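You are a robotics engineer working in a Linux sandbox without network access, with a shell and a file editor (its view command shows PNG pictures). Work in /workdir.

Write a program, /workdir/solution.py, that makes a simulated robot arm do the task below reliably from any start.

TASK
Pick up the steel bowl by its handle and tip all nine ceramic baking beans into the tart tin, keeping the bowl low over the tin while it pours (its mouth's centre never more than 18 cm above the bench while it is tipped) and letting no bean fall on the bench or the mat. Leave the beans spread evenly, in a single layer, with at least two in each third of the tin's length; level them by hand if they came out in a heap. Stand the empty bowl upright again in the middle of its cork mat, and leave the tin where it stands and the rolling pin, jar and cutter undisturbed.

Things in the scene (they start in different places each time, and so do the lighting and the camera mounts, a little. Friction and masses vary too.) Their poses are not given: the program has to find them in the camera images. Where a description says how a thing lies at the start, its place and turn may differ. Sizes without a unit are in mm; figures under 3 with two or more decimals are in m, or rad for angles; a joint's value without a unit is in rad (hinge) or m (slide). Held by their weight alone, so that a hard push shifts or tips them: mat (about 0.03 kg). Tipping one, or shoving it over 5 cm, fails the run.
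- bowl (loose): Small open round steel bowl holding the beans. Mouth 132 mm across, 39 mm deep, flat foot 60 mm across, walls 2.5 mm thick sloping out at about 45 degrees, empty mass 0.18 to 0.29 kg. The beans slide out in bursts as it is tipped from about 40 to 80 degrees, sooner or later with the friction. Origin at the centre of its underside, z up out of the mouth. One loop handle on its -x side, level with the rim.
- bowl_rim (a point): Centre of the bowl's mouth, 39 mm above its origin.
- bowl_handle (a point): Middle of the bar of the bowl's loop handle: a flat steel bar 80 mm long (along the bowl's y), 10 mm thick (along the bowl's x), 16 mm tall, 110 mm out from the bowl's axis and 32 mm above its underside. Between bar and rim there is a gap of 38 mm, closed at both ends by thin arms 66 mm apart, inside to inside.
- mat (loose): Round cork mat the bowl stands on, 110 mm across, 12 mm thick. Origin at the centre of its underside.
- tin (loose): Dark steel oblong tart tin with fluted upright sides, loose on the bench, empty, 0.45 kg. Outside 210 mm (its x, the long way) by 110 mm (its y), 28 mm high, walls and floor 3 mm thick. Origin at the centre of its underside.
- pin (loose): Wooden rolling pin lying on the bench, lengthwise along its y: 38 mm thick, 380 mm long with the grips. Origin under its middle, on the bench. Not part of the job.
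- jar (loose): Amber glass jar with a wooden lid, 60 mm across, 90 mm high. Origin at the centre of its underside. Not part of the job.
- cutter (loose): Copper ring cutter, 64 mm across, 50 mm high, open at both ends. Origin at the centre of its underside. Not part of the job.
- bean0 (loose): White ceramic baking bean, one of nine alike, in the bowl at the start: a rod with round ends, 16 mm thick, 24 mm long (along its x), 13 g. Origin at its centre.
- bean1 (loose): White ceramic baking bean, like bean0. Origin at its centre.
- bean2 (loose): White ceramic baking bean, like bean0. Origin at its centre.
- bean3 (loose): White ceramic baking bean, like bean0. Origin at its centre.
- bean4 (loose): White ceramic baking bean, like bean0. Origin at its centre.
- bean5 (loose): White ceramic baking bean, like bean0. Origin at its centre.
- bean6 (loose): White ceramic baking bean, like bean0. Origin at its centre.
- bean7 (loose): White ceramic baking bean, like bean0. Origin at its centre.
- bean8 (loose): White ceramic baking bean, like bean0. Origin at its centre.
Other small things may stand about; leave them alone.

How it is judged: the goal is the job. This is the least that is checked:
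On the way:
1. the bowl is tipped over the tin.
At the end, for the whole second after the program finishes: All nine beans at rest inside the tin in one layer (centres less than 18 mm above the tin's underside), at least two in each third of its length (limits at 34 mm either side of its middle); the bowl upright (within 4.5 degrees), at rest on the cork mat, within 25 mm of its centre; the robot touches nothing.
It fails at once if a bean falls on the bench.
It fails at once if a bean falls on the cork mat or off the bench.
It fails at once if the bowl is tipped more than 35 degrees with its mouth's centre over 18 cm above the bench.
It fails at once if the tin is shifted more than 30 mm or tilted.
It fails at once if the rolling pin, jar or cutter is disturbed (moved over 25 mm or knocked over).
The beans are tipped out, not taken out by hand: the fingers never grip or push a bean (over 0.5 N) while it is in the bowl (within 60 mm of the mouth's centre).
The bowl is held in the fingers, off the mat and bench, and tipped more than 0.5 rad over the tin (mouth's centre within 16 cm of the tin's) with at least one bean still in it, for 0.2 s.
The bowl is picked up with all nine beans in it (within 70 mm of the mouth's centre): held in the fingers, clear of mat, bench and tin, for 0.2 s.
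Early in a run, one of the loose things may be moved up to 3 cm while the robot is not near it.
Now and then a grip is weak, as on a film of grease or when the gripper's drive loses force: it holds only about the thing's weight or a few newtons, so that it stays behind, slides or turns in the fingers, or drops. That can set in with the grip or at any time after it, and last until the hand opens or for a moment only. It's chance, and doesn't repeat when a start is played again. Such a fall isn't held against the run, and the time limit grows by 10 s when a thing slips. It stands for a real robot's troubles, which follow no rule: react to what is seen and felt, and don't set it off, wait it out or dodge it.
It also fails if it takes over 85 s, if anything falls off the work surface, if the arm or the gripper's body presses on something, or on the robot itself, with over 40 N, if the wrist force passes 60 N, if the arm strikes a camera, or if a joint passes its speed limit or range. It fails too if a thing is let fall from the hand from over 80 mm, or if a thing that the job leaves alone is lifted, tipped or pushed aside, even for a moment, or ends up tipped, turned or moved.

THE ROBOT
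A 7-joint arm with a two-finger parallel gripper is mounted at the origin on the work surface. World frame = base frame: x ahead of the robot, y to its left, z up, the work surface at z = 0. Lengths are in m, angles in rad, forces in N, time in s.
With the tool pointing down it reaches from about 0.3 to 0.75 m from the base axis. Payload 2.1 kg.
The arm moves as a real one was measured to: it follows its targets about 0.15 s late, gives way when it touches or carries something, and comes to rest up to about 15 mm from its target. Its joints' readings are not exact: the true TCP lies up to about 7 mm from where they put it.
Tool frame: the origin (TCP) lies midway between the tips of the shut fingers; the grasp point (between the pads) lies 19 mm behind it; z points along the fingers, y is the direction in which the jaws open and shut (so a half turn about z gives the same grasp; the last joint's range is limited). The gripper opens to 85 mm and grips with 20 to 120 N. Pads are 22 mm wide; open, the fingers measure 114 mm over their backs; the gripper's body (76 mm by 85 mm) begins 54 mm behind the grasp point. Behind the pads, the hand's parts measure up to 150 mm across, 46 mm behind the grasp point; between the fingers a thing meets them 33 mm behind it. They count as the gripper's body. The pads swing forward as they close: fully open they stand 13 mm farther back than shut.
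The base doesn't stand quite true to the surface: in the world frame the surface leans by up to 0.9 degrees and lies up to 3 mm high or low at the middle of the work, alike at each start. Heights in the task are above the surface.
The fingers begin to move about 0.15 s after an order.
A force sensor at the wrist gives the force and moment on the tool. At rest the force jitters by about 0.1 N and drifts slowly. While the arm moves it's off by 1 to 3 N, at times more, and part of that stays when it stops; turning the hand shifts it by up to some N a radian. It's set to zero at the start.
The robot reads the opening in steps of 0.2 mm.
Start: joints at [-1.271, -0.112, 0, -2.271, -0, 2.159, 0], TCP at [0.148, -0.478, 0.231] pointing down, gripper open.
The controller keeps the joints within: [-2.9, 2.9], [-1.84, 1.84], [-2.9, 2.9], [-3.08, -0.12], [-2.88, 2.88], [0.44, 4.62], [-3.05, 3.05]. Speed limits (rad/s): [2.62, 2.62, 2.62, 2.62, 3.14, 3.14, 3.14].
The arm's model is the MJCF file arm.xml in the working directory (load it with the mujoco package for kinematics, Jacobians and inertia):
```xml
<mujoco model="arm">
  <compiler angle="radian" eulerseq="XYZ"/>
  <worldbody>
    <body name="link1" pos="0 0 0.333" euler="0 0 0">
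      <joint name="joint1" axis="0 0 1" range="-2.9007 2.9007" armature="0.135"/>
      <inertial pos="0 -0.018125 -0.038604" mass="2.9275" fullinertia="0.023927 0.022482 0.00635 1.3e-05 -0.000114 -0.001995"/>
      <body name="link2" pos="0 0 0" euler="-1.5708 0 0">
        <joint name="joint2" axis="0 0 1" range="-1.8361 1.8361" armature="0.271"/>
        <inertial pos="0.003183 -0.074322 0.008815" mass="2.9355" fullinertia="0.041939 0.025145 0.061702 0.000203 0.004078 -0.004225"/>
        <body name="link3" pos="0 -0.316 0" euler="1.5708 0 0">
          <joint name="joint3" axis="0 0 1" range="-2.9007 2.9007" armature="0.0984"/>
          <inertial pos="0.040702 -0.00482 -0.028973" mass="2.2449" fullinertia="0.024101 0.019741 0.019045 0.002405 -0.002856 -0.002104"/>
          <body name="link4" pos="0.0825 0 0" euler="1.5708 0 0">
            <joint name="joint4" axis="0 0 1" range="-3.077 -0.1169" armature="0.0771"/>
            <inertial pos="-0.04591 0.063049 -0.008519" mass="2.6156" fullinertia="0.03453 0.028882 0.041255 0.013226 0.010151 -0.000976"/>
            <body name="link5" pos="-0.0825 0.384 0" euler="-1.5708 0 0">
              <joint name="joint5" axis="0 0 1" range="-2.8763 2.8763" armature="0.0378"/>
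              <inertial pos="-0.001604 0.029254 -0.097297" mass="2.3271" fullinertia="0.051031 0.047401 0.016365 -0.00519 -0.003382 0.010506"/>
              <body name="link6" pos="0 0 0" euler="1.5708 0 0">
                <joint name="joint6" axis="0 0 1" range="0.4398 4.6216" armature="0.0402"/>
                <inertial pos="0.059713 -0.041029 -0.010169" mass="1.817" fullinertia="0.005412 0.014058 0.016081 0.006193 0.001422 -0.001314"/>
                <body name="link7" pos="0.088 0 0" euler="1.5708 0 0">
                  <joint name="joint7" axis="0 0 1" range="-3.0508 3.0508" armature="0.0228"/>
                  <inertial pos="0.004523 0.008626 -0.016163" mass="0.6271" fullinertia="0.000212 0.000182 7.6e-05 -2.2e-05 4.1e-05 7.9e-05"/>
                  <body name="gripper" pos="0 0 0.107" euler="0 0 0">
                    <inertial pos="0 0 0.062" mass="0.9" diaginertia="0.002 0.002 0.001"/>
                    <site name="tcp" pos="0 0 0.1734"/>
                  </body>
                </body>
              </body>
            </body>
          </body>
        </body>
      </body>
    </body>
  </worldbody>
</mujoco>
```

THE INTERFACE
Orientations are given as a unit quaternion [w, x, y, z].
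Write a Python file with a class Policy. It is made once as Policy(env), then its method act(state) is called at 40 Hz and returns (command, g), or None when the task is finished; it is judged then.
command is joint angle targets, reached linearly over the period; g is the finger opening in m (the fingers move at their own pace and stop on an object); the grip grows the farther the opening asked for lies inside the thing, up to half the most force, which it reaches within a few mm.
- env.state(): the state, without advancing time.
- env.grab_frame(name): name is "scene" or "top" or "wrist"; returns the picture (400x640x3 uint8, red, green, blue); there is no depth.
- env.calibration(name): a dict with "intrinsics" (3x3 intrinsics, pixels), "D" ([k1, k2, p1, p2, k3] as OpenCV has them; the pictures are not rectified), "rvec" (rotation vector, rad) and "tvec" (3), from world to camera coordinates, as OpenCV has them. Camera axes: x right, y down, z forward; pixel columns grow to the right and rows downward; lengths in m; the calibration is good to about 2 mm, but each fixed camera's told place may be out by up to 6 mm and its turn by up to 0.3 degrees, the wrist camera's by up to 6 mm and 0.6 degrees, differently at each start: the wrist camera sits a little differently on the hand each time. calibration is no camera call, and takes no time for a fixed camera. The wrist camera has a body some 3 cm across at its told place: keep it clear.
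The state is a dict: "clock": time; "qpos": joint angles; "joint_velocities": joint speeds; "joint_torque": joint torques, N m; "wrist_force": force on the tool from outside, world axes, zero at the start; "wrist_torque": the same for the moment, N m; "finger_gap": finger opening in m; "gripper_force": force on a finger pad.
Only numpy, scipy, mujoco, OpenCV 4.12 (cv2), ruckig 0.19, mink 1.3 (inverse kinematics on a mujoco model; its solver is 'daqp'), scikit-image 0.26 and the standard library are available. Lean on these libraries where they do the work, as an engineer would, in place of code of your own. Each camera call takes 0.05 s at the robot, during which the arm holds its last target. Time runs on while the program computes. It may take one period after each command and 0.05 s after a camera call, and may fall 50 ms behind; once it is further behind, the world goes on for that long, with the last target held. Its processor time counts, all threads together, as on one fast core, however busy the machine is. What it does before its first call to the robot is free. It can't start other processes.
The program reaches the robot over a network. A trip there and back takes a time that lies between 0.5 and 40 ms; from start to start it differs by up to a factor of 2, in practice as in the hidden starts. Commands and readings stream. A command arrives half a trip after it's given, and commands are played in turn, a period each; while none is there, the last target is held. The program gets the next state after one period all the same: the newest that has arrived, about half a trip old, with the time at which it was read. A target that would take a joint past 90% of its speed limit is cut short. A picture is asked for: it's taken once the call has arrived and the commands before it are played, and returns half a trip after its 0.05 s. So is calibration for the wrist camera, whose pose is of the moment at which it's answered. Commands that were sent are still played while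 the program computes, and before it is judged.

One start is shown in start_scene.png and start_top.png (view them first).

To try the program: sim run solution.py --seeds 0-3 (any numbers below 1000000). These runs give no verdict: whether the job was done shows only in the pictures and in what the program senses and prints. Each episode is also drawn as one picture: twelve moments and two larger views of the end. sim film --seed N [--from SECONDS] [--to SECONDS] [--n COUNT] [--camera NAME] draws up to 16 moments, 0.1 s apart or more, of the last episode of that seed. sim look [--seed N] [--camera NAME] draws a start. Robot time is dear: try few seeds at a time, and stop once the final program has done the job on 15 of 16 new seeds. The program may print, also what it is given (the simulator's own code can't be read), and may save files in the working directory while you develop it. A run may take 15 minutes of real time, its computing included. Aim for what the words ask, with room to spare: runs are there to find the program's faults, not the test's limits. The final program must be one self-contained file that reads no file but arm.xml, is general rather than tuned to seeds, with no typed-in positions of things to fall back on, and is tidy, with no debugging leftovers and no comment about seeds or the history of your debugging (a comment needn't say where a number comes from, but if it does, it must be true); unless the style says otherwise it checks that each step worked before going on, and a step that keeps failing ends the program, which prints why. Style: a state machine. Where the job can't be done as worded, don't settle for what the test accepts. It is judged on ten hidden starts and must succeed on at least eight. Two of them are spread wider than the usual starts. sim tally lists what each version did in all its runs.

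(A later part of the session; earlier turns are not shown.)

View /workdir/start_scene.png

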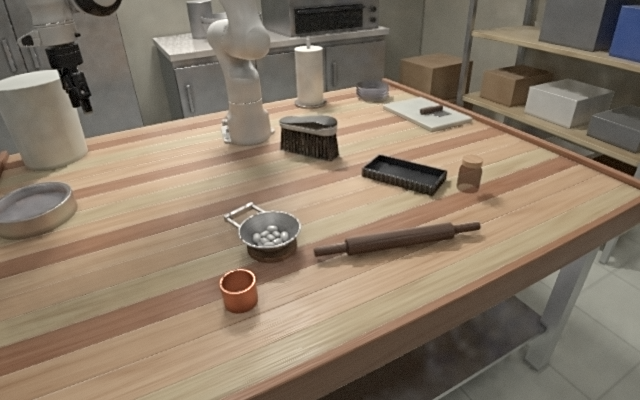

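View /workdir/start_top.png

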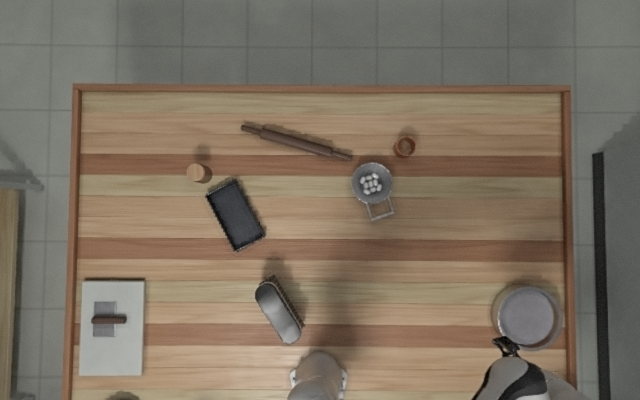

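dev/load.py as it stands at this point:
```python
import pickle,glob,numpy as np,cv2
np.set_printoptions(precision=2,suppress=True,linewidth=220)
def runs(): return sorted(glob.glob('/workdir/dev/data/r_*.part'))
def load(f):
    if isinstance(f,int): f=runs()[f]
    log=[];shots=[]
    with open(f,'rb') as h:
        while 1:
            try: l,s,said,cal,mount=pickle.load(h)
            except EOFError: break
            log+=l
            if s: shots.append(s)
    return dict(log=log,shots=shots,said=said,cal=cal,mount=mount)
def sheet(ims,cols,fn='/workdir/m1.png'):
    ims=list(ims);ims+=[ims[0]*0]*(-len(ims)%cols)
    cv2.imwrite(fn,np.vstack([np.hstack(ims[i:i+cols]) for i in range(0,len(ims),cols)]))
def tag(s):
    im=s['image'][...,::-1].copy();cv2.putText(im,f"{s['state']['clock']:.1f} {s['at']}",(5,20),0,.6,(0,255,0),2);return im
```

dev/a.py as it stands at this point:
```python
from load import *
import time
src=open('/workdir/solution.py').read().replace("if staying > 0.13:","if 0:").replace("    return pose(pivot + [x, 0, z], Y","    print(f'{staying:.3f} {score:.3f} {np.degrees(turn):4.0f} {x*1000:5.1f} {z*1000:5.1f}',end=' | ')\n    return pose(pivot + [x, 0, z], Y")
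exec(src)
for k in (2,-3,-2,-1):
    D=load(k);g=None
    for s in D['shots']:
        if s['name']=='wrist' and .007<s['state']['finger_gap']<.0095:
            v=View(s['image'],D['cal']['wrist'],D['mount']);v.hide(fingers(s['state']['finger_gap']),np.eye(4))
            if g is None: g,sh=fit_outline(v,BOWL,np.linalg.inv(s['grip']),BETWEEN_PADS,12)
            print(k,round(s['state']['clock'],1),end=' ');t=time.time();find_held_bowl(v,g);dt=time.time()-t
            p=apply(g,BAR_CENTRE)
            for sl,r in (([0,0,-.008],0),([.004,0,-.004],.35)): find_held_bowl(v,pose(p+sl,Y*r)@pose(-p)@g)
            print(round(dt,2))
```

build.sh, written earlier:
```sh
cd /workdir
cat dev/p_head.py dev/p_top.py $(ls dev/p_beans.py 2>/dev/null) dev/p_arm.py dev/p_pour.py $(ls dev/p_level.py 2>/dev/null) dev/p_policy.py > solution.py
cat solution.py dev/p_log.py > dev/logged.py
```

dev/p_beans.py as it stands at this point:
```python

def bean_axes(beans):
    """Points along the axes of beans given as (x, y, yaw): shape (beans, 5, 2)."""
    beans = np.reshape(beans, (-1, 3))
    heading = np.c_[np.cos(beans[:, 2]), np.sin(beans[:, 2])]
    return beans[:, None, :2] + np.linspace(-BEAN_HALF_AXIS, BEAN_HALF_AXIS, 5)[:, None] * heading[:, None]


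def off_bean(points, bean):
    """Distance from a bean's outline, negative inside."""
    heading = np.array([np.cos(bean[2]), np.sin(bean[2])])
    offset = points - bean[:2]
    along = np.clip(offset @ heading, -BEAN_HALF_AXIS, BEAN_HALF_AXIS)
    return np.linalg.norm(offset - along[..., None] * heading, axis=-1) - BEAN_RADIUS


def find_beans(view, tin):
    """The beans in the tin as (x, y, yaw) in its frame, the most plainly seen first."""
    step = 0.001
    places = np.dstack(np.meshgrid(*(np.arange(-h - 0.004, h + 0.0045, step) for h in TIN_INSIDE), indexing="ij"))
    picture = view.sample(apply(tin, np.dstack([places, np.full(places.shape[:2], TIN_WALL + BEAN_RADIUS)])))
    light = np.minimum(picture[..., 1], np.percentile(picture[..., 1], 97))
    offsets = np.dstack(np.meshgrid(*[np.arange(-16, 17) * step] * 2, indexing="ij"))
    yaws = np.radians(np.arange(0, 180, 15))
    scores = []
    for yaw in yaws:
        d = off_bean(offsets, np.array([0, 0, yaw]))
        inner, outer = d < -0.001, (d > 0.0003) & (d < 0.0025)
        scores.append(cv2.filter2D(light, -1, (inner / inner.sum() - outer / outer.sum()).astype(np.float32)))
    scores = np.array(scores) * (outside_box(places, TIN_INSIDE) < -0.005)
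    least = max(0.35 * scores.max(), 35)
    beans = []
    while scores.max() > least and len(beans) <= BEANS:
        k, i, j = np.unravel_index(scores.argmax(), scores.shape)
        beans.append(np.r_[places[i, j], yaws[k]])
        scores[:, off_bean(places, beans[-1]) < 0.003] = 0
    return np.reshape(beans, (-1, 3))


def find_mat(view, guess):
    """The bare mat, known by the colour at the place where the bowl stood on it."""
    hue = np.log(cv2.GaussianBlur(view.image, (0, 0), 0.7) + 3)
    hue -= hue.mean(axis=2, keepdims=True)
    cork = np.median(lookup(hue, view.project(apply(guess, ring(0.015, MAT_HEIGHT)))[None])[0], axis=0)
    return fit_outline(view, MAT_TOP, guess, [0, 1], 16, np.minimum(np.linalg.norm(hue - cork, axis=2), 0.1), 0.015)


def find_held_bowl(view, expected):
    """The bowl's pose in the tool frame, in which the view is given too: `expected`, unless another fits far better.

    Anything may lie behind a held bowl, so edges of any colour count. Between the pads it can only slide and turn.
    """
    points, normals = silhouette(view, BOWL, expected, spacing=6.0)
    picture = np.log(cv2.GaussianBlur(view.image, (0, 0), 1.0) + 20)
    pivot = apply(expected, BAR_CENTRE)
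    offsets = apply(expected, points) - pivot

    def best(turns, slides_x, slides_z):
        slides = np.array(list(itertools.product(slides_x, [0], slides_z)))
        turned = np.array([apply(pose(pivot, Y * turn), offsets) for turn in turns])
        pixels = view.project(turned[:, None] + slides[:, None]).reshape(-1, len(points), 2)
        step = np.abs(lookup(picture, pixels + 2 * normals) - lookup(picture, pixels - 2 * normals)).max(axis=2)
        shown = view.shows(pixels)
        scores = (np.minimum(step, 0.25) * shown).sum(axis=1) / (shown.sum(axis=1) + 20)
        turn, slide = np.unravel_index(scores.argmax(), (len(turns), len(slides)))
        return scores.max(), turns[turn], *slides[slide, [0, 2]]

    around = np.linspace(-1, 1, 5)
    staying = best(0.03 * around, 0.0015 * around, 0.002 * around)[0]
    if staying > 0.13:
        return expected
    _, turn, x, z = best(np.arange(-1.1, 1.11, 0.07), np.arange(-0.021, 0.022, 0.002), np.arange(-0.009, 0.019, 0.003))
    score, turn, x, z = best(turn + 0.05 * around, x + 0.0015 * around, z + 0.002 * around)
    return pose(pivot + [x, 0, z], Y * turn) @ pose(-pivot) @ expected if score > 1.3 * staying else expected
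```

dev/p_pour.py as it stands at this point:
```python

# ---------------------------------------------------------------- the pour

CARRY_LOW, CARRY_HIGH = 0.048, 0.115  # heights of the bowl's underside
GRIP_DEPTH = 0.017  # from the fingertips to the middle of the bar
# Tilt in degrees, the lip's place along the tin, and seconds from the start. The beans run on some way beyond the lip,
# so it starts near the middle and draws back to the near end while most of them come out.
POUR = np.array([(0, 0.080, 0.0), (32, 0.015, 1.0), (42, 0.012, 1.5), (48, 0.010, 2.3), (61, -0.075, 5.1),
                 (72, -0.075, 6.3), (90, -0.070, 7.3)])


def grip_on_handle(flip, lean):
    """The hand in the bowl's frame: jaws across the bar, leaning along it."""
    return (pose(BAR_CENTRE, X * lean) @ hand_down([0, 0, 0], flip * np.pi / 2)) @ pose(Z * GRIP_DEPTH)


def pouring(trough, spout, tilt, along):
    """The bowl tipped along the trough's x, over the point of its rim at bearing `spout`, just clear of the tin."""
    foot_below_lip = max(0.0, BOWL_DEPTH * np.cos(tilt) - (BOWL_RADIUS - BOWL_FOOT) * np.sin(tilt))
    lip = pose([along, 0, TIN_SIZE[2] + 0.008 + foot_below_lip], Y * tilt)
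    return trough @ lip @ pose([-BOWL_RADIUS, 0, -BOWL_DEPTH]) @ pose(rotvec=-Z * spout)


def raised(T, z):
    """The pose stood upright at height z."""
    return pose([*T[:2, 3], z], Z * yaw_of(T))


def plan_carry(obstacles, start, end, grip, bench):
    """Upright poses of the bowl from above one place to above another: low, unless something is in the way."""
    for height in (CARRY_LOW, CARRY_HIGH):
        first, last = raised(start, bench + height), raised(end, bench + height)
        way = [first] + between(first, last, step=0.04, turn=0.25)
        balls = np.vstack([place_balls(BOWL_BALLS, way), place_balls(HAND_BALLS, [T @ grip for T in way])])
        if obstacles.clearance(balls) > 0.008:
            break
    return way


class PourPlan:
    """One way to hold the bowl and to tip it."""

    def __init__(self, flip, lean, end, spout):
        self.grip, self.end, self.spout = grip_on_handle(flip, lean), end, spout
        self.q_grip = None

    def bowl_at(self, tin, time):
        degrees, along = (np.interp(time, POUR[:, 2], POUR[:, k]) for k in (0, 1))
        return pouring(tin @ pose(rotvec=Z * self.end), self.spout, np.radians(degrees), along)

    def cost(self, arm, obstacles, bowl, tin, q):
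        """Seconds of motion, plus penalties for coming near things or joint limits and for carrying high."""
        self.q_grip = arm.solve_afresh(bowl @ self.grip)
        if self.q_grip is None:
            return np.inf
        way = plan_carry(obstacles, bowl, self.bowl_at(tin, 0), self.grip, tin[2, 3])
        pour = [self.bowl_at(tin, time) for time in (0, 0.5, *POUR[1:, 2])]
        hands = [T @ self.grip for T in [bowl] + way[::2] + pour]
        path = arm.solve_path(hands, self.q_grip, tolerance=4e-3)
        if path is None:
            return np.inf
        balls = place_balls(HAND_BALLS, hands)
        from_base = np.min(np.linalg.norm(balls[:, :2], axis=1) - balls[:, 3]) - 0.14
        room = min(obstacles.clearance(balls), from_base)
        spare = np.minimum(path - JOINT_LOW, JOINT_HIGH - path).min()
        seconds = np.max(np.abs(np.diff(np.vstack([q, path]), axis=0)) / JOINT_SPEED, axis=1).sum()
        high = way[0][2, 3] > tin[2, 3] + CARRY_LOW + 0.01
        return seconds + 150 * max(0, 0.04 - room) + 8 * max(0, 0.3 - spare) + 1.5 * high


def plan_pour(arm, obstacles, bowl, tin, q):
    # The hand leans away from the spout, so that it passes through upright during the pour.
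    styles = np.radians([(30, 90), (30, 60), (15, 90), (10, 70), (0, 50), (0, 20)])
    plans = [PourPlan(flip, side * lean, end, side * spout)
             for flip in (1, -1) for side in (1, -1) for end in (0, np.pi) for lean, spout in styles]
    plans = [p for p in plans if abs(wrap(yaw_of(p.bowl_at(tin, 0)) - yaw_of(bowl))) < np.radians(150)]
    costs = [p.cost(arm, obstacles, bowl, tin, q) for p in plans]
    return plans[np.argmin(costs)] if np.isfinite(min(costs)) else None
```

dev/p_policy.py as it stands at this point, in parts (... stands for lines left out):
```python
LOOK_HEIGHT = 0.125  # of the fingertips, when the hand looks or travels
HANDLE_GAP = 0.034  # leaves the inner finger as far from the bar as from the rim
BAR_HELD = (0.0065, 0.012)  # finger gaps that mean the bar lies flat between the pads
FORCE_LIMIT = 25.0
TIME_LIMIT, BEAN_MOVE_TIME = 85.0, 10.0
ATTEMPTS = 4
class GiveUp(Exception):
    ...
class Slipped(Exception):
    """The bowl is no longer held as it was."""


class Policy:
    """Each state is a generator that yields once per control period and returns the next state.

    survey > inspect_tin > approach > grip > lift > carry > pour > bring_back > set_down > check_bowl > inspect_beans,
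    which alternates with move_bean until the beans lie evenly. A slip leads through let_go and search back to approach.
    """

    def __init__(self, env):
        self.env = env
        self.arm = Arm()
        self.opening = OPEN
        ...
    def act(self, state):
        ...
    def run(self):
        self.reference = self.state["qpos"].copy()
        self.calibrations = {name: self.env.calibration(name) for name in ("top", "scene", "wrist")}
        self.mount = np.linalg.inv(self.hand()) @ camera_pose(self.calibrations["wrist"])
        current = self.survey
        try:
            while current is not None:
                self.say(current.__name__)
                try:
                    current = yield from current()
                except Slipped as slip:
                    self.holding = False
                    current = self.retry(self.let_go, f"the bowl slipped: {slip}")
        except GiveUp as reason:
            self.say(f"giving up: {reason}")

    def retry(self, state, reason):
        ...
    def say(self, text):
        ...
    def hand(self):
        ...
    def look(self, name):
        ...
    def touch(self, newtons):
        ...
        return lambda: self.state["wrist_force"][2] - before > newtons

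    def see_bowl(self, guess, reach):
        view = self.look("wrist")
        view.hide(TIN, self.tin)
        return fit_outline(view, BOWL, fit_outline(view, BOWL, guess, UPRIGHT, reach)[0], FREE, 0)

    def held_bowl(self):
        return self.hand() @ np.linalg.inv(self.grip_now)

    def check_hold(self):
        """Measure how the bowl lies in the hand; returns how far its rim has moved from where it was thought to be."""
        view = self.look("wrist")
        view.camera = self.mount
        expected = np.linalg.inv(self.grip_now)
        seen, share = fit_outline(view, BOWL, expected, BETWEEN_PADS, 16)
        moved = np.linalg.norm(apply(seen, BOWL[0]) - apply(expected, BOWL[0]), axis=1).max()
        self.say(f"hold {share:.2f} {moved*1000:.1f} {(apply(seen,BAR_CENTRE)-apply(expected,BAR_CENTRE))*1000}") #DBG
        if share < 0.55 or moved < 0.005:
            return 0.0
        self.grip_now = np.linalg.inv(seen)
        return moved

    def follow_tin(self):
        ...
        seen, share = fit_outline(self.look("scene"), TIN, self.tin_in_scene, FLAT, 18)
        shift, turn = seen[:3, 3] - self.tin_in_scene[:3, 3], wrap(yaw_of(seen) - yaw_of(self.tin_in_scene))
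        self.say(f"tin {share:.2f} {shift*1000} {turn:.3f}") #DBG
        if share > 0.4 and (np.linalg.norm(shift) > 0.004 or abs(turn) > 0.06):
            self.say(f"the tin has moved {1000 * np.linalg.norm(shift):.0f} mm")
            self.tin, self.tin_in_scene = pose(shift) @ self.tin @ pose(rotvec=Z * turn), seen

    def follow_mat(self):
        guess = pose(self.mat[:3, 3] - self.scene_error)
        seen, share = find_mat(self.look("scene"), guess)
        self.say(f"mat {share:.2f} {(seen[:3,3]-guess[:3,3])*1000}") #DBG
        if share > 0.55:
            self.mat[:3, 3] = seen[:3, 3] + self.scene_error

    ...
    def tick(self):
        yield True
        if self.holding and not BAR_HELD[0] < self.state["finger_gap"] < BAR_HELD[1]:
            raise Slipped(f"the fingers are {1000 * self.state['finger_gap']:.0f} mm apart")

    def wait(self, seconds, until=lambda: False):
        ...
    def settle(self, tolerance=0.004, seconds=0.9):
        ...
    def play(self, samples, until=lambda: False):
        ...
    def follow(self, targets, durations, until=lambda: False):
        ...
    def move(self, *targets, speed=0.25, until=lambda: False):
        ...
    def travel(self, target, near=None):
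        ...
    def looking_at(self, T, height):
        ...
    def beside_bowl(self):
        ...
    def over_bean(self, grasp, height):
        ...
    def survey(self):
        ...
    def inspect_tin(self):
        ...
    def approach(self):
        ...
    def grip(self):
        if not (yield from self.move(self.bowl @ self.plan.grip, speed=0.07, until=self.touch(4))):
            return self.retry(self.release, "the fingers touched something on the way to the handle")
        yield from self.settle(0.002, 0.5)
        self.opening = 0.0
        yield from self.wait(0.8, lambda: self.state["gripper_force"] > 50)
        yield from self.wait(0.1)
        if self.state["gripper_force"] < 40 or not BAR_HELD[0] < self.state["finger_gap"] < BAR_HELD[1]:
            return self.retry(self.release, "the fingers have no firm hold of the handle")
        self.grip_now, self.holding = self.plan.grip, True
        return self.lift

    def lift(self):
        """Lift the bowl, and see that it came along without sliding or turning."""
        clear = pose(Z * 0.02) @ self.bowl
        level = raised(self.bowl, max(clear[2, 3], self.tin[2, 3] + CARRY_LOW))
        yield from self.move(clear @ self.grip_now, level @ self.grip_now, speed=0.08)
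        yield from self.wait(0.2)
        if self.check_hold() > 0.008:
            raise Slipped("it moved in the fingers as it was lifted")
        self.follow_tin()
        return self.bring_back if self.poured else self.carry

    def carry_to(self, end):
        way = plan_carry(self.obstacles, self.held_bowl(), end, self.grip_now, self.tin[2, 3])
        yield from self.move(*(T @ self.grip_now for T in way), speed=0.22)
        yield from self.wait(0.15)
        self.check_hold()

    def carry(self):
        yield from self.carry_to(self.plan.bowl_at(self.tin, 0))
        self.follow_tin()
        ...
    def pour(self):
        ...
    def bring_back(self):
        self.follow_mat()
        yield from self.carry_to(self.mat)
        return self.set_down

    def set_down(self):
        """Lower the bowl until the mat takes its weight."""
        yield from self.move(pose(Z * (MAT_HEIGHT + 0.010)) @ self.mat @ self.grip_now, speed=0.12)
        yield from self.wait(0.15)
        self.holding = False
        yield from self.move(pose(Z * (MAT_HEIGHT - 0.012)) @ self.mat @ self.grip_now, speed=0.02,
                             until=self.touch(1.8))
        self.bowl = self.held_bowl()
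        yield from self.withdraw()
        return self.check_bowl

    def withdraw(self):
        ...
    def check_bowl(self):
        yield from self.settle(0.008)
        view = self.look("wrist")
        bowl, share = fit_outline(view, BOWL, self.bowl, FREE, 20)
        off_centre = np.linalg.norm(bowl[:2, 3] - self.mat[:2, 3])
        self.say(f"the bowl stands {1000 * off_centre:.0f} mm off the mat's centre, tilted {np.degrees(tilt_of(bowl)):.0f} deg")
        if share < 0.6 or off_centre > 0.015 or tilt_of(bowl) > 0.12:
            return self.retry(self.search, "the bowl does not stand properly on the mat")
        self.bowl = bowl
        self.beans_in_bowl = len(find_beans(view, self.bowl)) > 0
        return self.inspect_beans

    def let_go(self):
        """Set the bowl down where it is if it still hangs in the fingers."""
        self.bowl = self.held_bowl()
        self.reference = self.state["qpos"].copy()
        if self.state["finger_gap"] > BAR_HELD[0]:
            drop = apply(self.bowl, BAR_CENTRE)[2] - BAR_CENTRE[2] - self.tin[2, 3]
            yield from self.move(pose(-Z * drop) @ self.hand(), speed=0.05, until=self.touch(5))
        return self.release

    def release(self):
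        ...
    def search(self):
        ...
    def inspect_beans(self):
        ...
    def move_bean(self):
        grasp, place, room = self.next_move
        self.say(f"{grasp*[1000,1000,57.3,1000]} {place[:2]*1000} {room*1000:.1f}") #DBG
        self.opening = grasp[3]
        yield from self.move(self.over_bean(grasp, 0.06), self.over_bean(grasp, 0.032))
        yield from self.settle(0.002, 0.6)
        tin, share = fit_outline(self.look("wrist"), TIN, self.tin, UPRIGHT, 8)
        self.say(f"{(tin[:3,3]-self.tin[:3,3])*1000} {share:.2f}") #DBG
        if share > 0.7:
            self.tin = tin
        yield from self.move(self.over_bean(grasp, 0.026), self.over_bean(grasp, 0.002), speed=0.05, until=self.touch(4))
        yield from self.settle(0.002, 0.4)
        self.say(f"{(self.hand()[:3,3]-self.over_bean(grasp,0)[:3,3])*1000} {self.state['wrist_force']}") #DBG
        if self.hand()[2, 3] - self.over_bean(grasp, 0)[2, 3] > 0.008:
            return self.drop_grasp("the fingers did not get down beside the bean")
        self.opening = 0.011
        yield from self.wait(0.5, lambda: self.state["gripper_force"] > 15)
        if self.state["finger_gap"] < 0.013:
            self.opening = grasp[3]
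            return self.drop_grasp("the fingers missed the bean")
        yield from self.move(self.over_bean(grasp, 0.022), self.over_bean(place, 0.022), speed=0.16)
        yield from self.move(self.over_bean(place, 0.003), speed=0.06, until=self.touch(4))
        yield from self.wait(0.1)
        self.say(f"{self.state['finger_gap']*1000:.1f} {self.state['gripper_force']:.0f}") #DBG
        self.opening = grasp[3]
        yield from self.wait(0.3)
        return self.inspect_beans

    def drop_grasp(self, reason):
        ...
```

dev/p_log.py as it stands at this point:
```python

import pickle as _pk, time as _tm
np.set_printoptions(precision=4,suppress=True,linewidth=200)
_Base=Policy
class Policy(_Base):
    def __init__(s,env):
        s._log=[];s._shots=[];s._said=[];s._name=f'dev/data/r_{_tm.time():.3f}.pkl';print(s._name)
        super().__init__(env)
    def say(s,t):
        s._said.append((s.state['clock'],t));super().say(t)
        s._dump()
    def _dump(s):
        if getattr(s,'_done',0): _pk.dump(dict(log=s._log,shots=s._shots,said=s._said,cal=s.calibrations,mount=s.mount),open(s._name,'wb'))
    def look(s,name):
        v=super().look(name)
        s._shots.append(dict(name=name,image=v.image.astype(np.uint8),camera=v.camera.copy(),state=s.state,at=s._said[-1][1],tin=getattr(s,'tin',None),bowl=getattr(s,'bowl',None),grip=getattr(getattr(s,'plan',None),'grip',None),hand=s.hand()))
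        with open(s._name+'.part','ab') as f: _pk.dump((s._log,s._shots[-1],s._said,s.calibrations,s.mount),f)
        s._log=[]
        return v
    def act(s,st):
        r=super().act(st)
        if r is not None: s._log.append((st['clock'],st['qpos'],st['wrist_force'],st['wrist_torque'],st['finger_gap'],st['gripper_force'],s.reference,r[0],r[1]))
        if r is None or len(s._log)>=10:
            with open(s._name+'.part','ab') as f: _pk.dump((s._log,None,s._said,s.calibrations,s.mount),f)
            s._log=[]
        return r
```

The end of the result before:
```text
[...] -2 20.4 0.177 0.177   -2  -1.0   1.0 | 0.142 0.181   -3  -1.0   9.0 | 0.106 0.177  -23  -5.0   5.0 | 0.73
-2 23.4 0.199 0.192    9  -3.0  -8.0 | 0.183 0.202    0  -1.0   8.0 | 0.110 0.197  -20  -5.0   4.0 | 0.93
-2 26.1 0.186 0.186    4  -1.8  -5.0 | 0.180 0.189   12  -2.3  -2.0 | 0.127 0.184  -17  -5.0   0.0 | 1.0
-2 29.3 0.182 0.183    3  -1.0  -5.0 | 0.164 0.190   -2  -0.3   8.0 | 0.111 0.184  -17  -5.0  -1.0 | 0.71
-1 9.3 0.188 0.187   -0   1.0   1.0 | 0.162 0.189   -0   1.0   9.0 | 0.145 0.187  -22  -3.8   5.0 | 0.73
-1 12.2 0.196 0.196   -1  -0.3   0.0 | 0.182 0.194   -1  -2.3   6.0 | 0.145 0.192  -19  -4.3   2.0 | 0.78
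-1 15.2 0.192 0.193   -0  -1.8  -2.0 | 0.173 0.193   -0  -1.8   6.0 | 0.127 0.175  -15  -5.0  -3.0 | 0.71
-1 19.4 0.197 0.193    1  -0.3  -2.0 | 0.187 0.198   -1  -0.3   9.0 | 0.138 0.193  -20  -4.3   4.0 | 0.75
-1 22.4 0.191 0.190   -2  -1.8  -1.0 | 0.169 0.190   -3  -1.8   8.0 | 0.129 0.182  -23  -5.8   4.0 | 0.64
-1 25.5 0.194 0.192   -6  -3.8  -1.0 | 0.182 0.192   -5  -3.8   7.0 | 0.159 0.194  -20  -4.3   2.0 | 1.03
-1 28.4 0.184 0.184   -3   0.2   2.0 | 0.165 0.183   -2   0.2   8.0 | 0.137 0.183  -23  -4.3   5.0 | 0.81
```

```bash
cd /workdir; python - <<'E'
s=open('dev/p_beans.py').read()
s=s.replace('''def find_held_bowl(view, expected):
    """The bowl's pose in the tool frame, in which the view is given too: `expected`, unless another fits far better.

    Anything may lie behind a held bowl, so edges of any colour count. Between the pads it can only slide and turn.
    """''','''def find_slipped_bowl(view, expected):
    """Roughly where the bowl lies in the hand if it has left the expected pose, else None; all in the tool frame.

    Anything may lie behind a tipped bowl, so edges of any colour count. Between the pads it can only slide and turn.
    """''')
a=s.index('    if staying > 0.13')
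s=s[:a]+'''    if staying > 0.165:
        return None
    _, turn, x, z = best(np.arange(-1.1, 1.11, 0.1), np.arange(-0.015, 0.016, 0.002), np.arange(-0.004, 0.017, 0.005))
    score, turn, x, z = best(turn + 0.06 * around, x + 0.0015 * around, z + 0.003 * around)
    return pose(pivot + [x, 0, z], Y * turn) @ pose(-pivot) @ expected if score > 1.2 * staying else None

'''
open('dev/p_beans.py','w').write(s)

s=open('dev/p_pour.py').read()
a=s.index('POUR = ');b=s.index('def grip_on')
s=s[:a]+'''POUR = np.array([(0, 0.080, 0.0), (32, 0.020, 1.0), (42, 0.020, 1.5), (48, 0.015, 2.4), (56, -0.078, 4.6),
                 (70, -0.078, 6.4), (90, -0.070, 7.4)])


'''+s[b:]
s=s.replace("obstacles.clearance(balls) > 0.008","obstacles.clearance(balls) > 0.008")
open('dev/p_pour.py','w').write(s)

s=open('dev/p_policy.py').read()
a=s.index('    def check_hold');b=s.index('    def follow_mat')
s=s[:a]+'''    def look_in_hand(self):
        view = self.look("wrist")
        view.camera = self.mount
        return view

    def measure_hold(self):
        """Measure how the bowl lies in the hand, against the bench; returns how far it is from where it should be."""
        expected = np.linalg.inv(self.grip_now)
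        seen, share = fit_outline(self.look_in_hand(), BOWL, expected, BETWEEN_PADS, 16)
        self.say(f"hold {share:.2f} {(apply(seen,BAR_CENTRE)-apply(expected,BAR_CENTRE))*1000}") #DBG
        if share < 0.75:
            return 0.0
        self.grip_now = np.linalg.inv(seen)
        return np.linalg.norm(apply(seen, BOWL[0]) - apply(expected, BOWL[0]), axis=1).max()

    def check_hold(self):
        slipped = find_slipped_bowl(self.look_in_hand(), np.linalg.inv(self.grip_now))
        if slipped is not None:
            self.grip_now = np.linalg.inv(slipped)
            raise Slipped("it has shifted between the pads")

    def follow_tin(self):
        """Allow for any move that the scene camera has seen the tin make since the hand looked at it."""
        view = self.look("scene")
        if self.holding:
            as_seen = pose(self.tin_in_scene[:3, 3] - self.tin[:3, 3])
            view.hide([np.vstack([*BOWL, ring(BOWL_FOOT + 0.01, -0.005)])], as_seen @ self.held_bowl())
            view.hide([box(-Z * 0.15, [0.1, 0.13, 0.3])], as_seen @ self.hand())
        seen, share = fit_outline(view, TIN, self.tin_in_scene, FLAT, 18)
        shift, turn = seen[:3, 3] - self.tin_in_scene[:3, 3], wrap(yaw_of(seen) - yaw_of(self.tin_in_scene))
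        self.say(f"tin {share:.2f} {shift*1000} {turn:.3f}") #DBG
        if share > 0.4 and 0.006 < np.linalg.norm(shift) + 0.1 * abs(turn) and np.linalg.norm(shift) < 0.04:
            self.say(f"the tin has moved {1000 * np.linalg.norm(shift):.0f} mm")
            self.tin, self.tin_in_scene = pose(shift) @ self.tin @ pose(rotvec=Z * turn), seen

'''+s[b:]
s=s.replace('''                    self.holding = False
                    current = self.retry(self.let_go, f"the bowl slipped: {slip}")''','''                    self.holding = self.bar_held()
                    current = self.retry(self.recover, f"the bowl slipped: {slip}")''')
s=s.replace('''    def held_bowl(self):''','''    def bar_held(self):
        return BAR_HELD[0] < self.state["finger_gap"] < BAR_HELD[1]

    def held_bowl(self):''')
s=s.replace('if self.holding and not BAR_HELD[0] < self.state["finger_gap"] < BAR_HELD[1]:','if self.holding and not self.bar_held():').replace('or not BAR_HELD[0] < self.state["finger_gap"] < BAR_HELD[1]:','or not self.bar_held():')
s=s.replace('''        if self.check_hold() > 0.008:
            raise Slipped("it moved in the fingers as it was lifted")
''','''        if self.measure_hold() > 0.009:
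            raise Slipped("it moved in the fingers as it was lifted")
        self.check_hold()
'''.replace("        self.check_hold()\n",""))
s=s.replace('''        yield from self.wait(0.15)
        self.check_hold()

    def carry(self):
        yield from self.carry_to(self.plan.bowl_at(self.tin, 0))
''','''        yield from self.wait(0.15)

    def carry(self):
        yield from self.carry_to(self.plan.bowl_at(self.tin, 0))
        self.check_hold()
''')
s=s.replace('''        yield from self.carry_to(self.mat)
''','''        yield from self.carry_to(self.mat)
        self.measure_hold()
''')
s=s.replace('''        self.beans_in_bowl = len(find_beans(view, self.bowl)) > 0
        return self.inspect_beans''','''        self.beans_in_bowl = len(find_beans(view, self.bowl)) > 0
        return self.inspect_beans if self.poured else self.approach''')
s=s.replace('''    def let_go(self):
        """Set the bowl down where it is if it still hangs in the fingers."""
        self.bowl = self.held_bowl()
''','''    def recover(self):
        """Take a bowl that is still clamped back to its mat for a new grip; set one that dangles down where it is."""
        if self.holding:
            return self.bring_back
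        self.bowl = self.held_bowl()
''').replace("let_go and search","recover and search")
s=s.replace('''        if share > 0.7:
            self.tin = tin
''','''        if share > 0.4 and np.linalg.norm(tin[:3, 3] - self.tin[:3, 3]) < 0.007:
            self.tin = tin
''')
s=s.replace('''        self.opening = 0.011
        yield from self.wait(0.5, lambda: self.state["gripper_force"] > 15)
        if self.state["finger_gap"] < 0.013:
''','''        self.opening = 0.012
        if not (yield from self.wait(0.6, lambda: self.state["gripper_force"] > 10)):
''')
open('dev/p_policy.py','w').write(s)
E
sh dev/build.sh; sed -i 's/^np.set_printoptions(precision=4/np.set_printoptions(precision=1/' dev/p_log.py; sh dev/build.sh; sim run dev/logged.py --seeds 3,5,6,8 | grep -v -E "s  (survey|inspect_tin|approach|grip|lift|carry|move_bean|inspect_beans|check_bowl|set_down|bring_back)$"
```

```text
seed 3: ran (50.33 s, 0.92 s of it while the program computed)
  peaks (forces smoothed over 0.04 s; joint_speed as a share of its limit): {'wrist_N': 8.63, 'joint_speed': 0.59}
  printed:
    dev/data/r_1799219748.597.pkl
      3.1 s  [ 0.5  0.4 -3.6] 0.62 [492.9 167.7  -1. ] 0.91
      3.2 s  plan [180.  90.] [ 0.  -0.9 -0.5]
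      5.5 s  [ 593.4 -190.5    7.7] 2.1 0.94
      7.2 s  [ 594.6 -188.1    9.5] 1.9 0.96
     10.3 s  hold 0.97 [-0.5  0.  -0.3]
     10.4 s  tin 1.00 [0.  0.2 0. ] -0.003
     13.0 s  tin 0.95 [0.9 2.2 0. ] -0.002
     13.1 s  mat 0.93 [-6.6  5.6  0. ]
     13.7 s  pour
     25.8 s  mat 0.93 [ 0.3 -0.3  0. ]
     28.4 s  hold 0.99 [-0.3  0.   0.3]
     31.7 s  the bowl stands 4 mm off the mat's centre, tilted 2 deg
     33.7 s  beans per third: [6 2 0]
     33.7 s  [-92. -87. -73. -70. -49. -46. -11.  19.  34.]
     33.7 s  [34.  35.   0.  33.7] [56.1 26. ] 5.0
     35.3 s  [-0.9  1.1  1.1] 0.41
     36.4 s  [-0.4 -0.2  2.1] [-1.9 -0.5  2.8]
     38.6 s  19.3 59
     40.7 s  beans per third: [6 2 1]
     40.7 s  [-91. -85. -73. -63. -49. -43. -11.  19.  49.]
     40.7 s  [-88.  -12.   90.   26.9] [ 77.9 -12. ] 2.0
     42.8 s  [ 1.2  4.2 -1.5] 0.31
     44.0 s  [-0.7 -0.1  2.4] [-0.4 -0.3 -0.2]
     47.1 s  16.5 59
     49.0 s  beans per third: [5 2 2]
     49.0 s  [-91. -73. -63. -49. -43. -11.  19.  49.  80.]
     49.0 s  done
seed 5: ran (45.35 s, 0.97 s of it while the program computed)
  peaks (forces smoothed over 0.04 s; joint_speed as a share of its limit): {'wrist_N': 6.65, 'joint_speed': 0.58}
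  printed:
    dev/data/r_1799219748.401.pkl
      2.6 s  [-3.4 -0.8  1.4] 0.64 [ 649.8 -236.6    4.7] 0.89
      2.8 s  plan [ 0. 90.] [ 0.  -0.9 -0.5]
      5.2 s  [586.6 115.8   7.7] 0.9 0.99
      6.5 s  [586.8 117.8  10.3] 0.6 0.99
      9.7 s  hold 0.91 [-0.9  0.   0.1]
      9.8 s  tin 0.98 [ 0.1 -0.2  0. ] 0.003
     13.2 s  tin 0.81 [-0.2 -0.2  0. ] 0.009
     13.3 s  mat 1.00 [ 5.  -6.9  0. ]
     14.6 s  pour
     27.0 s  mat 1.00 [0.1 0.1 0. ]
     30.3 s  hold 0.95 [0.1 0.  0.8]
     34.2 s  the bowl stands 1 mm off the mat's centre, tilted 1 deg
     36.6 s  beans per third: [4 3 1]
     36.6 s  [-68. -60. -42. -42. -11.  -3.  23.  34.  55.]
     36.6 s  [-42.  -2. 105.  26.] [76.8 16. ] 4.6
     38.1 s  [-12.4  19.4  -1.9] 0.68
     39.4 s  [-1.2 -0.5  3.1] [-0.2 -0.3  0.2]
     42.2 s  13.1 54
     44.0 s  beans per third: [3 3 2]
     44.0 s  [-74. -68. -42. -11.  -3.  23.  34.  55.  76.]
     44.0 s  done
seed 6: ran (62.1 s, 0.9 s of it while the program computed)
  peaks (forces smoothed over 0.04 s; joint_speed as a share of its limit): {'wrist_N': 6.74, 'joint_speed': 0.59}
  printed:
    dev/data/r_1799219748.397.pkl
      3.2 s  [ 1.2 -1.3 -5.2] 0.63 [484.7 143.    0.3] 0.92
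      3.4 s  plan [180.  60.] [ 0.  -0.9 -0.5]
      5.8 s  [ 592.6 -166.6    7.8] 2.3 0.93
      7.5 s  [ 593.5 -164.1    9.7] 2.2 0.99
     10.7 s  hold 0.98 [-0.2  0.   0.5]
     10.8 s  tin 0.79 [-0.8  0.3  0. ] 0.001
     12.9 s  tin 0.00 [0. 0. 0.] 0.000
     12.9 s  mat 1.00 [0.3 5.1 0. ]
     13.6 s  pour
     26.1 s  mat 1.00 [-0.   0.2  0. ]
     28.1 s  hold 0.98 [0.1 0.  0.6]
     31.5 s  the bowl stands 4 mm off the mat's centre, tilted 2 deg
     33.6 s  beans per third: [0 6 1]
     33.6 s  [-21. -11.   0.   3.   9.  17.  30.  31.  44.]
     33.6 s  [-12.6  -7.2  15.   28.1] [-61.8 -22.2] 3.8
     35.1 s  [-1.   2.7 -0.8] 0.51
     36.4 s  [-0.8 -0.8  2.2] [-1.5 -1.7  1.1]
     38.7 s  13.1 55
     40.4 s  beans per third: [1 5 1]
     40.4 s  [-62. -21.   0.   3.   9.  17.  30.  31.  44.]
     40.4 s  [-26.2  15.  120.   26. ] [-69.6  17. ] 5.0
     41.8 s  [-1.3  2.1 -0.2] 0.66
     43.1 s  [-0.9 -0.3  3.1] [-1.  -0.6  0.3]
     45.4 s  13.1 49
     47.2 s  beans per third: [2 4 1]
     47.2 s  [-64. -61.   0.   4.   9.  17.  30.  31.  44.]
     47.2 s  [ -0.2  15.8 135.   28.1] [68.4 -8.2] 5.0
     48.4 s  [-1.2  2.  -0.5] 0.70
     49.6 s  [-0.7 -0.4  2.9] [-1.2 -0.9 -0.2]
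     52.2 s  13.1 51
     53.8 s  beans per third: [2 3 2]
     53.8 s  [-64. -62.   0.   9.  17.  30.  31.  44.  72.]
     53.8 s  [ 34.2  -4.8 135.   32.9] [-47.8 -11.8] 4.0
     55.4 s  [-1.1  1.5 -1. ] 0.68
     56.6 s  [-0.1 -0.3  2. ] [-2.6 -0.7  2.4]
     59.1 s  19.2 59
     60.8 s  beans per third: [3 3 2]
     60.8 s  [-73. -63. -51. -16.   9.  13.  31.  44.  73.]
     60.8 s  done
seed 8: ran (47.37 s, 1.05 s of it while the program computed)
  peaks (forces smoothed over 0.04 s; joint_speed as a share of its limit): {'wrist_N': 8.03, 'joint_speed': 0.59}
  printed:
    dev/data/r_1799219748.847.pkl
      3.1 s  [ 2.5  2.6 -2. ] 0.61 [529.2  93.1   0.5] 0.90
      3.3 s  plan [ 0. 60.] [ 0.  -0.9 -0.5]
      5.4 s  [ 538.9 -252.7    9.5] 1.6 0.99
      6.8 s  [ 539.8 -251.3   11.8] 1.3 0.99
     10.3 s  hold 0.94 [1.2 0.  3.2]
     10.4 s  tin 0.64 [ 4.6 -4.1  0. ] 0.003
     10.4 s  the tin has moved 6 mm
     12.4 s  tin 0.71 [-6.9  5.5  0. ] -0.001
     12.4 s  the tin has moved 9 mm
     12.5 s  mat 1.00 [4.1 1.2 0. ]
     13.2 s  pour
     25.1 s  mat 1.00 [0.1 0.1 0. ]
     27.1 s  hold 0.97 [-0.3  0.  -0.8]
     30.3 s  the bowl stands 3 mm off the mat's centre, tilted 1 deg
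     32.4 s  beans per third: [2 7 0]
     32.4 s  [-43. -42. -17. -15.  -8.  -8.  11.  11.  17.]
     32.4 s  [-11.   -0.2 150.   32.9] [57.2 -9.2] 5.0
     33.8 s  [-0.3  0.9 -0.1] 0.66
     35.0 s  [-1.2 -0.6  2.5] [1.3 0.1 0.2]
     37.5 s  18.7 59
     39.1 s  beans per third: [2 6 1]
     39.1 s  [-43. -42. -17. -15.  -8.  11.  11.  17.  59.]
     39.1 s  [14.  14.8 30.  34. ] [55.  18.8] 3.3
     40.8 s  [ 0.5  0.9 -0.6] 0.58
     42.0 s  [-0.7  0.2  2.1] [1.  0.9 0.5]
     44.4 s  19.8 59
     46.0 s  beans per third: [2 5 2]
     46.0 s  [-43. -42. -17. -15.  -8.  11.  17.  51.  59.]
     46.0 s  done
seed 3 drawn, picture: /workdir/pics/film_18_3.png
seed 5 drawn, picture: /workdir/pics/film_18_5.png
seed 6 drawn, picture: /workdir/pics/film_18_6.png
seed 8 drawn, picture: /workdir/pics/film_18_8.png
4 run
```

```bash
cd /workdir; cat > dev/a.py <<'E'
from load import *
exec(open('/workdir/solution.py').read())
ims=[]
for k in range(-7,0):
    D=load(k);S=[s for s in D['shots'] if s['name']=='scene']
    a,b=S[0]['image'],S[-1]['image'];ims.append(np.dstack([a[...,1],b[...,1],b[...,1]]))
    print(k,D['said'][2][1][:30])
    for nm,f in (('red',lambda v:v.redness),('R',lambda v:v.image[...,0].copy()),('mix',lambda v:v.redness+.3*v.image[...,1])):
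        v=View(S[0]['image'],D['cal']['scene']);T0,sh=fit_outline(v,TIN,S[0]['tin'],FLAT,14,f(v));o=f'{nm} {sh:.2f} '
        for s in S[1:4]:
            v=View(s['image'],D['cal']['scene'])
            if s['state']['gripper_force']>20:
                A=pose(T0[:3,3]-S[0]['tin'][:3,3]);v.hide([np.vstack([*BOWL, ring(BOWL_FOOT + 0.01, -0.005)])],A@s['hand']@np.linalg.inv(s['grip']));v.hide([box(-Z * 0.15, [0.1, 0.13, 0.3])],A@s['hand'])
            T,sh=fit_outline(v,TIN,T0,FLAT,18,f(v));o+=f'| {sh:.2f} {((T-T0)[:2,3]*1000).round(1)}'
        print('   ',o)
D=load(-4);print([x for x in D['said'] if '19.4' in x[1]])
s=[s for s in D['shots'] if s['name']=='wrist'][-2];ims.append(tag(s))
D=load(-3);s=[s for s in D['shots'] if s['name']=='wrist'][-2];ims.append(tag(s))
sheet(ims,3)
E
python dev/a.py
```

View /workdir/m1.png

```text
-7 [ 5.5107 -0.2744 -0.2915] 0.63
    red 0.99 | 0.97 [ 0.9 -0.9]| 0.96 [ 1.1 -1.1]| 1.00 [-2.3  4.2]
    R 0.94 | 0.87 [ 1.5 -1.4]| 0.89 [ 1.8 -1.5]| 0.97 [-2.4  4.3]
    mix 0.97 | 0.96 [ 1.2 -1.1]| 0.94 [ 1.4 -1.2]| 1.00 [-2.5  4.3]
-6 [-0.3107  0.4952  3.5508] 0.59
    red 0.48 | 0.54 [-0.7  0.5]| 0.54 [-0.6  0.3]| 0.30 [ 3.1 -1.8]
    R 0.91 | 0.96 [-0.1 -0.3]| 0.96 [-0.  -0.3]| 0.95 [-1.8 -0.3]
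    mix 0.95 | 0.98 [-0.2 -0.2]| 0.98 [-0.1 -0.2]| 0.97 [-1.5 -0.2]
-5 [4.4403 4.2385 1.4085] 0.61 [ 
    red 0.46 | 0.50 [-0.1 -0. ]| 0.51 [-0.3 -0.1]| 0.00 [0. 0.]
    R 0.93 | 1.00 [-0.2  0.3]| 0.99 [-0.2  0.2]| 1.00 [-1.5  0.6]
    mix 0.93 | 1.00 [-0.3  0.2]| 1.00 [-0.4  0.2]| 1.00 [-1.5  0.4]
-4 [ 1.2 -1.3 -5.2] 0.63 [484.7 1
    red 0.76 | 0.79 [-0.8 -0. ]| 0.79 [-0.8  0.3]| 0.00 [0. 0.]
    R 1.00 | 1.00 [ 0. -0.]| 1.00 [ 0.  -0.1]| 0.43 [17.   9.6]
    mix 1.00 | 1.00 [ 0.1 -0.2]| 1.00 [ 0.  -0.1]| 0.96 [-1.3  0. ]
-3 [-3.4 -0.8  1.4] 0.64 [ 649.8 
    red 0.88 | 0.91 [ 0.2 -0.2]| 0.98 [ 0.1 -0.2]| 0.81 [-0.2 -0.2]
    R 0.98 | 1.00 [ 0.4 -0.2]| 0.98 [ 0.4 -0.3]| 0.99 [-0.4 -0.6]
    mix 0.97 | 1.00 [ 0.4 -0.2]| 1.00 [ 0.4 -0.3]| 1.00 [-0.4 -0.5]
-2 [ 0.5  0.4 -3.6] 0.62 [492.9 1
    red 0.98 | 1.00 [0.1 0.3]| 1.00 [0.  0.2]| 0.95 [0.9 2.2]
    R 1.00 | 1.00 [0.  0.1]| 1.00 [0.1 0.1]| 1.00 [-1.7  2.4]
    mix 1.00 | 1.00 [0.  0.1]| 1.00 [0.1 0.1]| 1.00 [-1.4  2.4]
-1 [ 2.5  2.6 -2. ] 0.61 [529.2  
    red 0.83 | 0.83 [-0.1  0.2]| 0.64 [ 4.6 -4.1]| 0.71 [-2.3  1.4]
    R 0.98 | 0.98 [-0.2  0. ]| 0.98 [-0.1 -0. ]| 1.00 [-2.   1.2]
    mix 0.98 | 0.98 [-0.1  0.1]| 0.98 [-0.  0.]| 1.00 [-2.   1.2]
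[]
```

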